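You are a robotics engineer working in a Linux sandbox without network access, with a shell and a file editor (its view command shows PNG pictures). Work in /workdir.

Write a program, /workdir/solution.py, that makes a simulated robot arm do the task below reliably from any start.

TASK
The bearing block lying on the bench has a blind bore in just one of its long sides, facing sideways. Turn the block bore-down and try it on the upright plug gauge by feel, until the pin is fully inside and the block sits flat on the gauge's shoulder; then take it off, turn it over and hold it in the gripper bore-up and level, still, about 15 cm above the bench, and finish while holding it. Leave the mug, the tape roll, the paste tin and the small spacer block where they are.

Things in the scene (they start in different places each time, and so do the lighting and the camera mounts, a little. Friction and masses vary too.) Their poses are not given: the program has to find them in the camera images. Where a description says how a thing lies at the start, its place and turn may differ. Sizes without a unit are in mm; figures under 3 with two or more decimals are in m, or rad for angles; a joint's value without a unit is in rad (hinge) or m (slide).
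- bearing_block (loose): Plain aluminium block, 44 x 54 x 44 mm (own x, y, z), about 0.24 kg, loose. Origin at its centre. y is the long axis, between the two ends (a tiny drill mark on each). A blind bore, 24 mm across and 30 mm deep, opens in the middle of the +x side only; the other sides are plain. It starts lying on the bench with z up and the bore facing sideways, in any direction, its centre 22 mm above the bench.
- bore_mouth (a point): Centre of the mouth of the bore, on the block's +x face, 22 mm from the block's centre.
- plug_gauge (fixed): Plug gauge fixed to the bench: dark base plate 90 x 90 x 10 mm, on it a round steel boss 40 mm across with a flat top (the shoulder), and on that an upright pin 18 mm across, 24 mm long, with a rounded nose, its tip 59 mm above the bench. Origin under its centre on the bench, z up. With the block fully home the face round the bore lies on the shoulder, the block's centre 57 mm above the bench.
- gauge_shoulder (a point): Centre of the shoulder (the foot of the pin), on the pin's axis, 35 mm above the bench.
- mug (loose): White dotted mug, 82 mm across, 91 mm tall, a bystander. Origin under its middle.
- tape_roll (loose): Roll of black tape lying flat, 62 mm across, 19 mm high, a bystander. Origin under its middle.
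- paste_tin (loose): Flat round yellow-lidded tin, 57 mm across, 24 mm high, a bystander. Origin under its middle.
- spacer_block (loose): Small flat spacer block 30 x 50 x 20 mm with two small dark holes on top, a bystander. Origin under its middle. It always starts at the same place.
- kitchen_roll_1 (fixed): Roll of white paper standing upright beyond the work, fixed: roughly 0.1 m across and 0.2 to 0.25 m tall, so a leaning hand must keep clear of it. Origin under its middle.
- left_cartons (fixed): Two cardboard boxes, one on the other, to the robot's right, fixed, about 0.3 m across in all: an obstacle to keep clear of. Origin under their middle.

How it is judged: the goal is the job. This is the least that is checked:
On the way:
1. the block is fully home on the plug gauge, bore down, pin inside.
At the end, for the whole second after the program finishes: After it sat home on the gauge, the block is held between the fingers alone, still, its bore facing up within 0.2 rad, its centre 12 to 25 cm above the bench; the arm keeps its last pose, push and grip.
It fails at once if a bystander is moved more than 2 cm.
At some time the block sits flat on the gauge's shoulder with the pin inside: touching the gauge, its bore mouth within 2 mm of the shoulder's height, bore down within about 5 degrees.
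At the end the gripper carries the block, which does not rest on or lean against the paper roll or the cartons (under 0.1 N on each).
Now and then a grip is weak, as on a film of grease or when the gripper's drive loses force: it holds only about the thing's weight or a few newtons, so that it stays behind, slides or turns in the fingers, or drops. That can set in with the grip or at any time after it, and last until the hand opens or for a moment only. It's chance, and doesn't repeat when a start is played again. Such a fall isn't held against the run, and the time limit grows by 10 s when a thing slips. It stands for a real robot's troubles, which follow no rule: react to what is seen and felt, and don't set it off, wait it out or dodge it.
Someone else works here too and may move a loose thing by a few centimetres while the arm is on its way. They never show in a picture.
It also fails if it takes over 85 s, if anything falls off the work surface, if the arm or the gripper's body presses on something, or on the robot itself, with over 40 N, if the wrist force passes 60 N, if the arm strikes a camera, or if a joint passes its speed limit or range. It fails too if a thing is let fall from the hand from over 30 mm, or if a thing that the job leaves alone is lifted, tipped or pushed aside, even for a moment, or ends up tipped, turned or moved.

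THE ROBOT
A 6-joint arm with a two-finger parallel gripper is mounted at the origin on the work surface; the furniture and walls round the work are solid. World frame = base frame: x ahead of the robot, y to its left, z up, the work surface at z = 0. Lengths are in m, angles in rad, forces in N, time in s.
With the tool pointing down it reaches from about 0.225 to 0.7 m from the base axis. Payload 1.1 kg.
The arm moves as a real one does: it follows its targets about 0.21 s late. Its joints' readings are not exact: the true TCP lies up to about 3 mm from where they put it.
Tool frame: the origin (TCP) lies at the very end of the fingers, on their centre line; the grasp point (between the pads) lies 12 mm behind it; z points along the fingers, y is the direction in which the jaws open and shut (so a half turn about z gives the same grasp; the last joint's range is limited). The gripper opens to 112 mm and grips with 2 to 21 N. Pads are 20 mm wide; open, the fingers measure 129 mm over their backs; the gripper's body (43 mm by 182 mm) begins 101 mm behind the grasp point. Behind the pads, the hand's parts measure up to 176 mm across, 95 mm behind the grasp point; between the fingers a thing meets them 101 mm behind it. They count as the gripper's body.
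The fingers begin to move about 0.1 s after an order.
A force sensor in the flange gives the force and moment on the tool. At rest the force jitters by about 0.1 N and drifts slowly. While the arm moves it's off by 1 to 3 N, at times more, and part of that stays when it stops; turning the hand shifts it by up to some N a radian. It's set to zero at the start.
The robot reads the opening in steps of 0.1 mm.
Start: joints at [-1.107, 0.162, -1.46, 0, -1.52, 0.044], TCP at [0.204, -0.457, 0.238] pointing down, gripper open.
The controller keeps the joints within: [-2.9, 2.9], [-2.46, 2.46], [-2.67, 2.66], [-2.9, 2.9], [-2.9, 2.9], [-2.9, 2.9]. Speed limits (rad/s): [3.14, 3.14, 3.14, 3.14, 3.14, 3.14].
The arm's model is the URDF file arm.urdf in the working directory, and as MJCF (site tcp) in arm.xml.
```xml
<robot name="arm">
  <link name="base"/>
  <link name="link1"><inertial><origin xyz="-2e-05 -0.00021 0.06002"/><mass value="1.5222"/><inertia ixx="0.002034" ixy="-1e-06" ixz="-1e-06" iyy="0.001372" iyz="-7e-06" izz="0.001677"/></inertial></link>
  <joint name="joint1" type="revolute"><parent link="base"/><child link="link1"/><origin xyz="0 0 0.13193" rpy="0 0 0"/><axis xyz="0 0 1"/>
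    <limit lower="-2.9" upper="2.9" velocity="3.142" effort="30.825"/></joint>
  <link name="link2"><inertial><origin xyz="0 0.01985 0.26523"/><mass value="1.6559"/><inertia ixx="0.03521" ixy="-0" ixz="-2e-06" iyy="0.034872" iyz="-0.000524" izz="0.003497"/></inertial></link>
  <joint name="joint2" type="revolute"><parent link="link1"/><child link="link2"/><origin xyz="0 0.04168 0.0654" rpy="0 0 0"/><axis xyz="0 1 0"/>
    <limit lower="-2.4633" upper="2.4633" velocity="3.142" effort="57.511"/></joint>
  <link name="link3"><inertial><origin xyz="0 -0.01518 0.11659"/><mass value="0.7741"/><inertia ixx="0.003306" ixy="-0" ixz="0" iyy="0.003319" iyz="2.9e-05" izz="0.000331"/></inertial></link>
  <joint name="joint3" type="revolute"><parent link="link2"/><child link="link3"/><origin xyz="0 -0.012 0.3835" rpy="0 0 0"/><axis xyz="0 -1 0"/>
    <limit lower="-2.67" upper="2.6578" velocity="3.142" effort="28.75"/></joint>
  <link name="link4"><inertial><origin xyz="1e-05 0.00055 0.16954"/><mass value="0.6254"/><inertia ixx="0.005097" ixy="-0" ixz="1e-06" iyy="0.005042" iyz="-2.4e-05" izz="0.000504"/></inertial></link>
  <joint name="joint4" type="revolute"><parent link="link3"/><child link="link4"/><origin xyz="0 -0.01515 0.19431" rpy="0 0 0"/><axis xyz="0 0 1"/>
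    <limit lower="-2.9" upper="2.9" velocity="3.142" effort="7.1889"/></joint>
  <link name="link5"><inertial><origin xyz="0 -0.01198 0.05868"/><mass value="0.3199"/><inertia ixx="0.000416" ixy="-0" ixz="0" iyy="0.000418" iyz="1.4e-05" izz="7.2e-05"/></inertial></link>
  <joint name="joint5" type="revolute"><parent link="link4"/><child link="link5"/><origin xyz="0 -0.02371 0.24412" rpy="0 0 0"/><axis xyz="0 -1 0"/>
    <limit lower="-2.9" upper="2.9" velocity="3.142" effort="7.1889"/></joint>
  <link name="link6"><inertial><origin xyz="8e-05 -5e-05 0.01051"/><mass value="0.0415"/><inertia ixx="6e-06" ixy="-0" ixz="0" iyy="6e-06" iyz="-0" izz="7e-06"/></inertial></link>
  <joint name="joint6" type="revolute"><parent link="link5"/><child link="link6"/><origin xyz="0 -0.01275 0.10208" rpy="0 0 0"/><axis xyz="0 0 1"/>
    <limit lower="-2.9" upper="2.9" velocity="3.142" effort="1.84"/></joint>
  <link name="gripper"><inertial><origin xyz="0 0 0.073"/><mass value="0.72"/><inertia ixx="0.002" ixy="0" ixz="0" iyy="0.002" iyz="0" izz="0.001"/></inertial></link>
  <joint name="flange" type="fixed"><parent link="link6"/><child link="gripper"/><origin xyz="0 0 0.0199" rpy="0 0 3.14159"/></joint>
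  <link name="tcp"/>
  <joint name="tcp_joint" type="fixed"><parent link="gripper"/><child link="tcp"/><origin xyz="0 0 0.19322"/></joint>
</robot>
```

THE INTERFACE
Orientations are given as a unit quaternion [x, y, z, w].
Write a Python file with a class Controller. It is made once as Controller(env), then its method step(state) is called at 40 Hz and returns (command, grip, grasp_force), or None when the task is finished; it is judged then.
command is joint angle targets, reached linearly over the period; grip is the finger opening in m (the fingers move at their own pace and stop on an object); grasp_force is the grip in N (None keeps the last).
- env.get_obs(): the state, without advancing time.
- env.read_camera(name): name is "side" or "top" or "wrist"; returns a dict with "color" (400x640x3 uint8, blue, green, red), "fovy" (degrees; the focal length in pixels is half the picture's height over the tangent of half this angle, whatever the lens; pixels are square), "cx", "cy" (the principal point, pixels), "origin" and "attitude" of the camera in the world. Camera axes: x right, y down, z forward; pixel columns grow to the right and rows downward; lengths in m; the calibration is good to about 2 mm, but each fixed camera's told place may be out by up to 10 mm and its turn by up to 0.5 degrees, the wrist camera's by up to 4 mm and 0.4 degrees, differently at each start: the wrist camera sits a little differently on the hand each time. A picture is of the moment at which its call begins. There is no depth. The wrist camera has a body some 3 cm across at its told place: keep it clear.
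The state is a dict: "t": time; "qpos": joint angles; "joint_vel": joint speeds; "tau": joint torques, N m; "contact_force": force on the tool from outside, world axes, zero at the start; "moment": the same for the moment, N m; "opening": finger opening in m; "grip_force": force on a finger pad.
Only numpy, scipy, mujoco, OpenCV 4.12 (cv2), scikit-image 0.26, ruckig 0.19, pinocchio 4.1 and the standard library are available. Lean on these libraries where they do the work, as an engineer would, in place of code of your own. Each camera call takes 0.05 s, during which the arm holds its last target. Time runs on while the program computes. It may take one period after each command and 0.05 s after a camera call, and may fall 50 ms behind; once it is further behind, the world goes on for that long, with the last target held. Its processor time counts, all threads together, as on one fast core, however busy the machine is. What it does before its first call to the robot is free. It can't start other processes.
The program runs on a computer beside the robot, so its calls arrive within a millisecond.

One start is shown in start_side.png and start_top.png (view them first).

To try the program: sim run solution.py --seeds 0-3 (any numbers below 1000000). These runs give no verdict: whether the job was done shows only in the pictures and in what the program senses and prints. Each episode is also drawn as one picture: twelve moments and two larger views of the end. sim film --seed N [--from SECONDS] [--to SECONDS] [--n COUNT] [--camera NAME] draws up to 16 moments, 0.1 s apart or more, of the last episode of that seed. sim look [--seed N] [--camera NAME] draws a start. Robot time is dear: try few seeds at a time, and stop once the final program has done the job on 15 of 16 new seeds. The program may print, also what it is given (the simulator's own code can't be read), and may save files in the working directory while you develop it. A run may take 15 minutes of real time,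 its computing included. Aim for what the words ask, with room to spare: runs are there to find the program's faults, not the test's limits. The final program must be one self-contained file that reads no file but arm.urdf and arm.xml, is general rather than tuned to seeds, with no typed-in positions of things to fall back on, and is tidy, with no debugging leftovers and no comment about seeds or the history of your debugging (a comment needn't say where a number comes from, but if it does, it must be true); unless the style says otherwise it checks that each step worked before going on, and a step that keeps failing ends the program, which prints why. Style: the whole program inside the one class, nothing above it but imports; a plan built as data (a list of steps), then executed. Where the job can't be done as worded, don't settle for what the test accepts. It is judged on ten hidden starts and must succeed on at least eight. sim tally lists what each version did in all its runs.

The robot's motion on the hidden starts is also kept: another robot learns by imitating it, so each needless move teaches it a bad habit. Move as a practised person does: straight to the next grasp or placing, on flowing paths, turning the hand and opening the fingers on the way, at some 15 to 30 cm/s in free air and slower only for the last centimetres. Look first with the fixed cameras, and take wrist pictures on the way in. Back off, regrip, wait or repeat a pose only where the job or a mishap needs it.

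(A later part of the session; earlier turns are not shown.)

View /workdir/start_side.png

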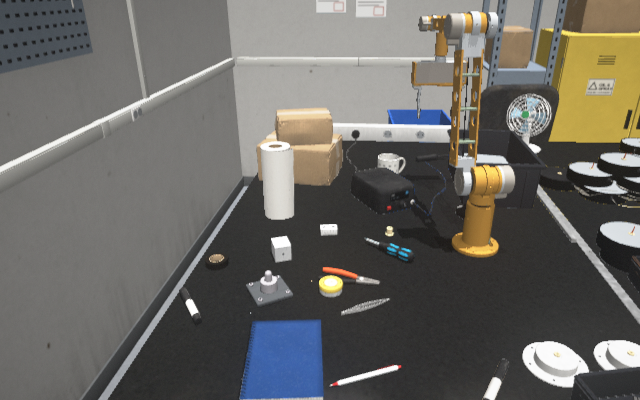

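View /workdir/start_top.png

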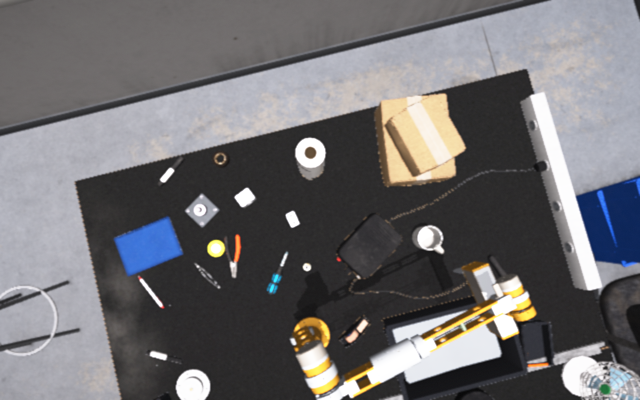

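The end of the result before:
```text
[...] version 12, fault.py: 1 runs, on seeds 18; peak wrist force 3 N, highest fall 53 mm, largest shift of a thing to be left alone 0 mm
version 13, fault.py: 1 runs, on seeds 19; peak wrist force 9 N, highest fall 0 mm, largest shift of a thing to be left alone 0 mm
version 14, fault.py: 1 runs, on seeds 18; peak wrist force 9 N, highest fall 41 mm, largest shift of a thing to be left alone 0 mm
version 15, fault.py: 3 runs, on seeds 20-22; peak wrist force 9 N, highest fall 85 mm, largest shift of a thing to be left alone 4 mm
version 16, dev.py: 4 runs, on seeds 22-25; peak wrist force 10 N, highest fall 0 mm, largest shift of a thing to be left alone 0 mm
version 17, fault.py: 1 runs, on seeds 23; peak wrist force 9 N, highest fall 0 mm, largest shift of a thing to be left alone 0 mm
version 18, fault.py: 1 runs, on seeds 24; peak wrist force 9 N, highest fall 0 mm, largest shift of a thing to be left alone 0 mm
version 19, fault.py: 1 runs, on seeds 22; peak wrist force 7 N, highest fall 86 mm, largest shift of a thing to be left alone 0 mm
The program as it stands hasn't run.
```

```bash
cd /workdir && ls -t data | head -5; cat trace.py; cat > mom.py <<'E'
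import pickle,sys,numpy as np,mujoco
m=mujoco.MjModel.from_xml_path('arm.xml');d=mujoco.MjData(m)
for r in sys.argv[1:]:
    pics,log=pickle.load(open(f'data/run{r}.pkl','rb'))
    S=[l for l in log if l[2]=='seat']
    print('run',r,len(S)); tare=None; last=-9
    for st,cmd,_,held in S:
        d.qpos[:]=st['qpos'];mujoco.mj_kinematics(m,d);R=d.site_xmat[0].reshape(3,3);p=d.site_xpos[0]-.012*R[:,2];fl=d.site_xpos[0]-.19322*R[:,2]
        if st['t']-last>.3: tare=None
        last=st['t']
        F=np.array(st['contact_force']);M=np.array(st['moment'])
        if tare is None and p[2]<.088: tare=(F,M)
        if tare is None: continue
        F=F-tare[0];M=M-tare[1]
        Mp=M-np.cross(p-fl-np.array([0,0,.022]),F)
        Mt=M-np.cross(p-d.site_xpos[0]-np.array([0,0,.022]),F)
        if int(round(st['t']*40))%4==0: print(round(st['t'],2),(p*1e3).round(1),F.round(1),M.round(3),'off(flange)',(np.array([-Mp[1],Mp[0]])/max(F[2],1)*1e3).round(1),'off(tcp)',(np.array([-Mt[1],Mt[0]])/max(F[2],1)*1e3).round(1))
E
python mom.py 29 30 31 | head -150
```

```text
run31.pkl
run30.pkl
run29.pkl
run28.pkl
run27.pkl
from kin import *
import sys
P,L=pickle.load(open(f'data/run{sys.argv[1]}.pkl','rb'));a,b=float(sys.argv[2]),float(sys.argv[3]);n=int(sys.argv[4])
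np.set_printoptions(precision=2)
def g(q): p,R=fk(q);return (p-.012*R[:,2])*1e3
for st,r,name,h in [l for l in L if a<=l[0]['t']<=b and l[1]][::n]: print(f"{st['t']:.2f} {name[:6]:6} cmd",g(r[0]).round(1),'act',g(st['qpos']).round(1),'F',st['contact_force'].round(1),'M',st['moment'],f"op {st['opening']*1e3:.1f} gf {st['grip_force']:.1f}")
run 29 132
8.3 [546.3 392.6  83.5] [-0.8 -0.5  0.2] [ 0.015 -0.033  0.005] off(flange) [54.   7.6] off(tcp) [50.3 26. ]
8.4 [547.8 391.2  80.2] [-0.6 -1.6  2.1] [ 0.355 -0.189  0.035] off(flange) [11.6 49.8] off(tcp) [102.  194.1]
8.5 [549.  392.4  80.2] [-0.3 -1.2  5.9] [ 1.029 -0.508  0.092] off(flange) [-3.1 30.4] off(tcp) [ 94. 190.]
8.6 [549.7 392.9  80.2] [-2.1 -2.1  8.4] [ 1.508 -0.709  0.188] off(flange) [ 3.1 35.9] off(tcp) [ 95.6 194.8]
8.7 [550.6 393.4  80.2] [-1.3 -2.1  9.1] [ 1.522 -0.797 -0.031] off(flange) [ 0.6 22.4] off(tcp) [ 96.3 181.8]
8.8 [550.6 393.4  80.2] [-1.9 -1.6  9. ] [ 1.506 -0.748  0.131] off(flange) [-0.6 20.3] off(tcp) [ 93.4 180.9]
8.9 [550.6 393.4  80.2] [-1.7 -1.5  9. ] [ 1.499 -0.749  0.119] off(flange) [-0.8 19.9] off(tcp) [ 93.6 180.7]
9.0 [550.6 393.4  80.2] [-1.9 -1.7  8.9] [ 1.506 -0.747  0.143] off(flange) [ 0.6 22.8] off(tcp) [ 94.5 183.2]
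9.1 [550.6 393.5  80.2] [-1.7 -1.8  8.8] [ 1.422 -0.694  0.121] off(flange) [-5.6 15.1] off(tcp) [ 88.7 175.2]
9.2 [550.6 393.5  80.2] [-1.2 -1.1  7.5] [ 1.237 -0.651  0.076] off(flange) [ 1.5 18.2] off(tcp) [ 96.6 179.2]
9.3 [550.6 393.5  80.2] [-0.5 -0.6  6.7] [ 1.177 -0.623 -0.025] off(flange) [ 3.7 25.8] off(tcp) [100.9 188.2]
9.4 [550.3 393.3  80.2] [ 0.7 -0.1  7.2] [ 1.291 -0.731 -0.109] off(flange) [ 5.2 26.6] off(tcp) [106.1 190.7]
10.1 [541.4 392.7  85.7] [0. 0. 0.] [0. 0. 0.] off(flange) [-0.  0.] off(tcp) [-0.  0.]
10.2 [540.9 395.2  94.6] [-0.7  0.3  1. ] [ 0.045 -0.033  0.002] off(flange) [ -21.6 -116.5] off(tcp) [52.4 49.8]
10.3 [540.4 397.3  99.6] [-0.8 -0.6  0.3] [ 0.058 -0.069  0.032] off(flange) [85.2 47.8] off(tcp) [87.2 73.1]
10.4 [539.9 398.5  99.9] [-0.8 -0.1  0.2] [ 0.019 -0.021  0.014] off(flange) [ 38.5 -11.8] off(tcp) [39.3 24.7]
10.5 [539.6 398.4  96.7] [-0.8  0.5  0.9] [ 0.053 -0.024 -0.009] off(flange) [ -20.  -107.3] off(tcp) [45.3 52.1]
10.6 [539.1 398.   90.2] [-0.6 -0.   0.4] [0.004 0.022 0.009] off(flange) [-25. -50.] off(tcp) [-7.5  8.1]
10.7 [539.5 398.   85.1] [-1.1  0.2  1. ] [ 0.018 -0.004  0.007] off(flange) [ -34.  -148.2] off(tcp) [33.  22.8]
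10.8 [540.2 398.1  80.9] [-0.8  0.  -0.1] [ 0.028 -0.022  0.015] off(flange) [66.3 35. ] off(tcp) [38.8 27.1]
10.9 [540.5 398.2  76.8] [-0.6  0.3  0.9] [0.034 0.022 0.002] off(flange) [ -74.8 -119. ] off(tcp) [-3.6 37.2]
11.0 [540.7 398.3  72.8] [-0.5 -0.1  0.8] [ 0.04   0.034 -0.009] off(flange) [-86.6 -85.6] off(tcp) [-17.8  51.2]
11.1 [540.7 398.3  68.9] [-0.9 -0.6  0.3] [0.021 0.001 0.035] off(flange) [15.1  0.6] off(tcp) [20.5 36.4]
11.2 [540.7 398.4  65. ] [-0.8 -0.4  0.8] [0.045 0.002 0.002] off(flange) [-38.5 -59.9] off(tcp) [19.4 62.3]
11.3 [540.7 398.4  61.7] [-0.9  0.   0.9] [0.031 0.017 0.026] off(flange) [ -59.9 -113.5] off(tcp) [ 6.8 40.1]
11.4 [540.7 398.4  59. ] [-0.8  0.   0.7] [ 0.03   0.012 -0.002] off(flange) [-38.7 -81.1] off(tcp) [ 8.7 35.8]
11.5 [540.7 398.4  56.9] [-0.8 -0.7  1. ] [0.021 0.018 0.011] off(flange) [ -70.4 -101.1] off(tcp) [ 5.5 45.1]
11.6 [540.7 398.4  56.4] [-3.7 -2.3  4.4] [ 0.44  -0.17   0.293] off(flange) [-13.8 -29.7] off(tcp) [ 61.9 121.1]
run 30 129
8.3 [556.5 401.7  85.7] [-0.  -0.1  0.4] [0.028 0.005 0.004] off(flange) [-54.7 -19.8] off(tcp) [-1.  34.9]
8.4 [559.4 402.5  81.2] [ 0.5 -0.2 -0.9] [ 0.106 -0.079  0.028] off(flange) [167.7 236. ] off(tcp) [ 62.1 102.3]
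8.5 [562.2 403.8  81.4] [-0.3 -0.   4.4] [ 0.596 -0.507  0.045] off(flange) [-3.6  3.2] off(tcp) [124.5 143.9]
8.6 [564.1 404.8  81.4] [-0.6 -1.   8.1] [ 1.084 -0.933  0.093] off(flange) [-3.   7.6] off(tcp) [125.4 145.6]
8.7 [564.7 405.1  81.5] [-0.8 -1.   8.8] [ 1.15  -0.992  0.105] off(flange) [-5.5  3.7] off(tcp) [122.8 141.9]
8.8 [565.  405.2  81.5] [-0.2 -1.1  8.9] [ 1.158 -0.975  0.091] off(flange) [-11.6   3.7] off(tcp) [118.3 141.7]
8.9 [565.  405.2  81.5] [-0.3 -1.2  8.7] [ 1.126 -0.973  0.089] off(flange) [-8.4  3.9] off(tcp) [121.3 141.7]
9.0 [565.  405.2  81.5] [-0.5 -1.3  9. ] [ 1.162 -1.021  0.098] off(flange) [-5.9  3.8] off(tcp) [123.3 141.5]
9.1 [565.1 405.2  81.5] [-0.3 -0.9  9.2] [ 1.194 -1.008  0.11 ] off(flange) [-11.1   2.3] off(tcp) [118.7 141. ]
9.2 [565.1 405.3  81.5] [ 0.2 -0.8  8.4] [ 1.083 -0.956  0.101] off(flange) [-9.6  0.8] off(tcp) [121.4 139.6]
9.3 [565.1 405.3  81.5] [-0.2 -0.3  8.2] [ 1.095 -0.919  0.114] off(flange) [-8.4  3.5] off(tcp) [121.3 143.5]
9.4 [565.2 405.4  81.4] [-0.4 -0.9  8.4] [ 1.098 -0.923  0.076] off(flange) [-9.6  3.9] off(tcp) [119.5 142.2]
10.8 [547.3 394.3  83.4] [ 0.2 -0.9 -0.6] [-0.034  0.011 -0.012] off(flange) [48.4 82.5] off(tcp) [-19.  -20.1]
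10.9 [547.6 394.4  79. ] [ 0.4 -0.6 -0.4] [ 0.013 -0.05   0.009] off(flange) [82.8 97.8] off(tcp) [39.  22.4]
11.0 [548.2 394.7  75.5] [ 0.  -0.  -0.3] [ 0.027 -0.021 -0.012] off(flange) [51.2 60.3] off(tcp) [19.1 25.1]
11.1 [548.5 394.8  71.7] [-0.2 -0.7  0.1] [ 0.006 -0.029 -0.013] off(flange) [32. 30.] off(tcp) [34.6 20.6]
11.2 [548.8 394.7  67.8] [-0.3 -0.7  0. ] [-0.015 -0.019 -0.018] off(flange) [30.3 16.6] off(tcp) [24.9 -0.2]
11.3 [548.9 394.7  64.1] [-0.6 -1.  -0.4] [-0.002 -0.023 -0.008] off(flange) [99.8 97.2] off(tcp) [31.9 15. ]
11.4 [549.  394.7  61. ] [-0.3 -0.9 -0. ] [-0.017 -0.015 -0.019] off(flange) [32.  27.9] off(tcp) [22.1  1.9]
11.5 [549.  394.7  58.5] [-0.4 -0.7  0.1] [ 0.009 -0.02  -0.015] off(flange) [27.6 29.3] off(tcp) [29.4 24.4]
11.6 [549.2 394.6  57.5] [-2.1 -2.2  2.4] [ 0.251 -0.248  0.088] off(flange) [24.3 17.1] off(tcp) [130.9 133.5]
run 31 62
8.0 [499.6 413.9  87.1] [0. 0. 0.] [0. 0. 0.] off(flange) [-0.  0.] off(tcp) [-0.  0.]
8.1 [499.7 413.9  82.3] [ 0.3 -0.5 -0.1] [-0.001 -0.008 -0.017] off(flange) [-3.1 30.7] off(tcp) [0.3 9.4]
8.2 [499.9 413.9  78.1] [ 0.4 -0.3  0. ] [ 0.004 -0.013 -0.   ] off(flange) [-12.   12.8] off(tcp) [ 4.7 10.3]
8.3 [499.9 413.8  74. ] [ 1.1 -0.5 -0.1] [ 0.011  0.021 -0.016] off(flange) [-64.6  45.4] off(tcp) [-45.   19.1]
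8.4 [500.  413.8  70. ] [ 0.5 -0.  -0.2] [-0.005 -0.004  0.005] off(flange) [ 5.  24.2] off(tcp) [-6.8 -6.3]
8.5 [500.  413.7  66. ] [ 0.3 -0.5 -0.8] [-0.045 -0.009  0.001] off(flange) [86.  87.2] off(tcp) [ -1.9 -42.7]
8.6 [500.  413.7  62.5] [ 0.3 -0.  -0.1] [ 0.003 -0.019 -0.015] off(flange) [11.6 13.4] off(tcp) [11.8  2.8]
8.7 [500.  413.6  59.7] [ 0.2 -0.6 -0.2] [-0.002  0.004 -0.004] off(flange) [15.4 57.5] off(tcp) [-8.8  7.1]
8.8 [500.1 413.6  57.6] [-0.2 -0.2  0.7] [ 0.064 -0.133  0.02 ] off(flange) [ 63.4 -21.1] off(tcp) [141.4  74.9]
8.9 [500.8 414.2  57.6] [-0.3 -0.8  2.4] [ 0.311 -0.298  0.016] off(flange) [15.6  3.6] off(tcp) [132.9 144.3]
9.0 [501.5 414.7  57.6] [ 0.3 -0.6  4.1] [ 0.586 -0.543  0.014] off(flange) [14.4  8.1] off(tcp) [136.7 153.4]
```

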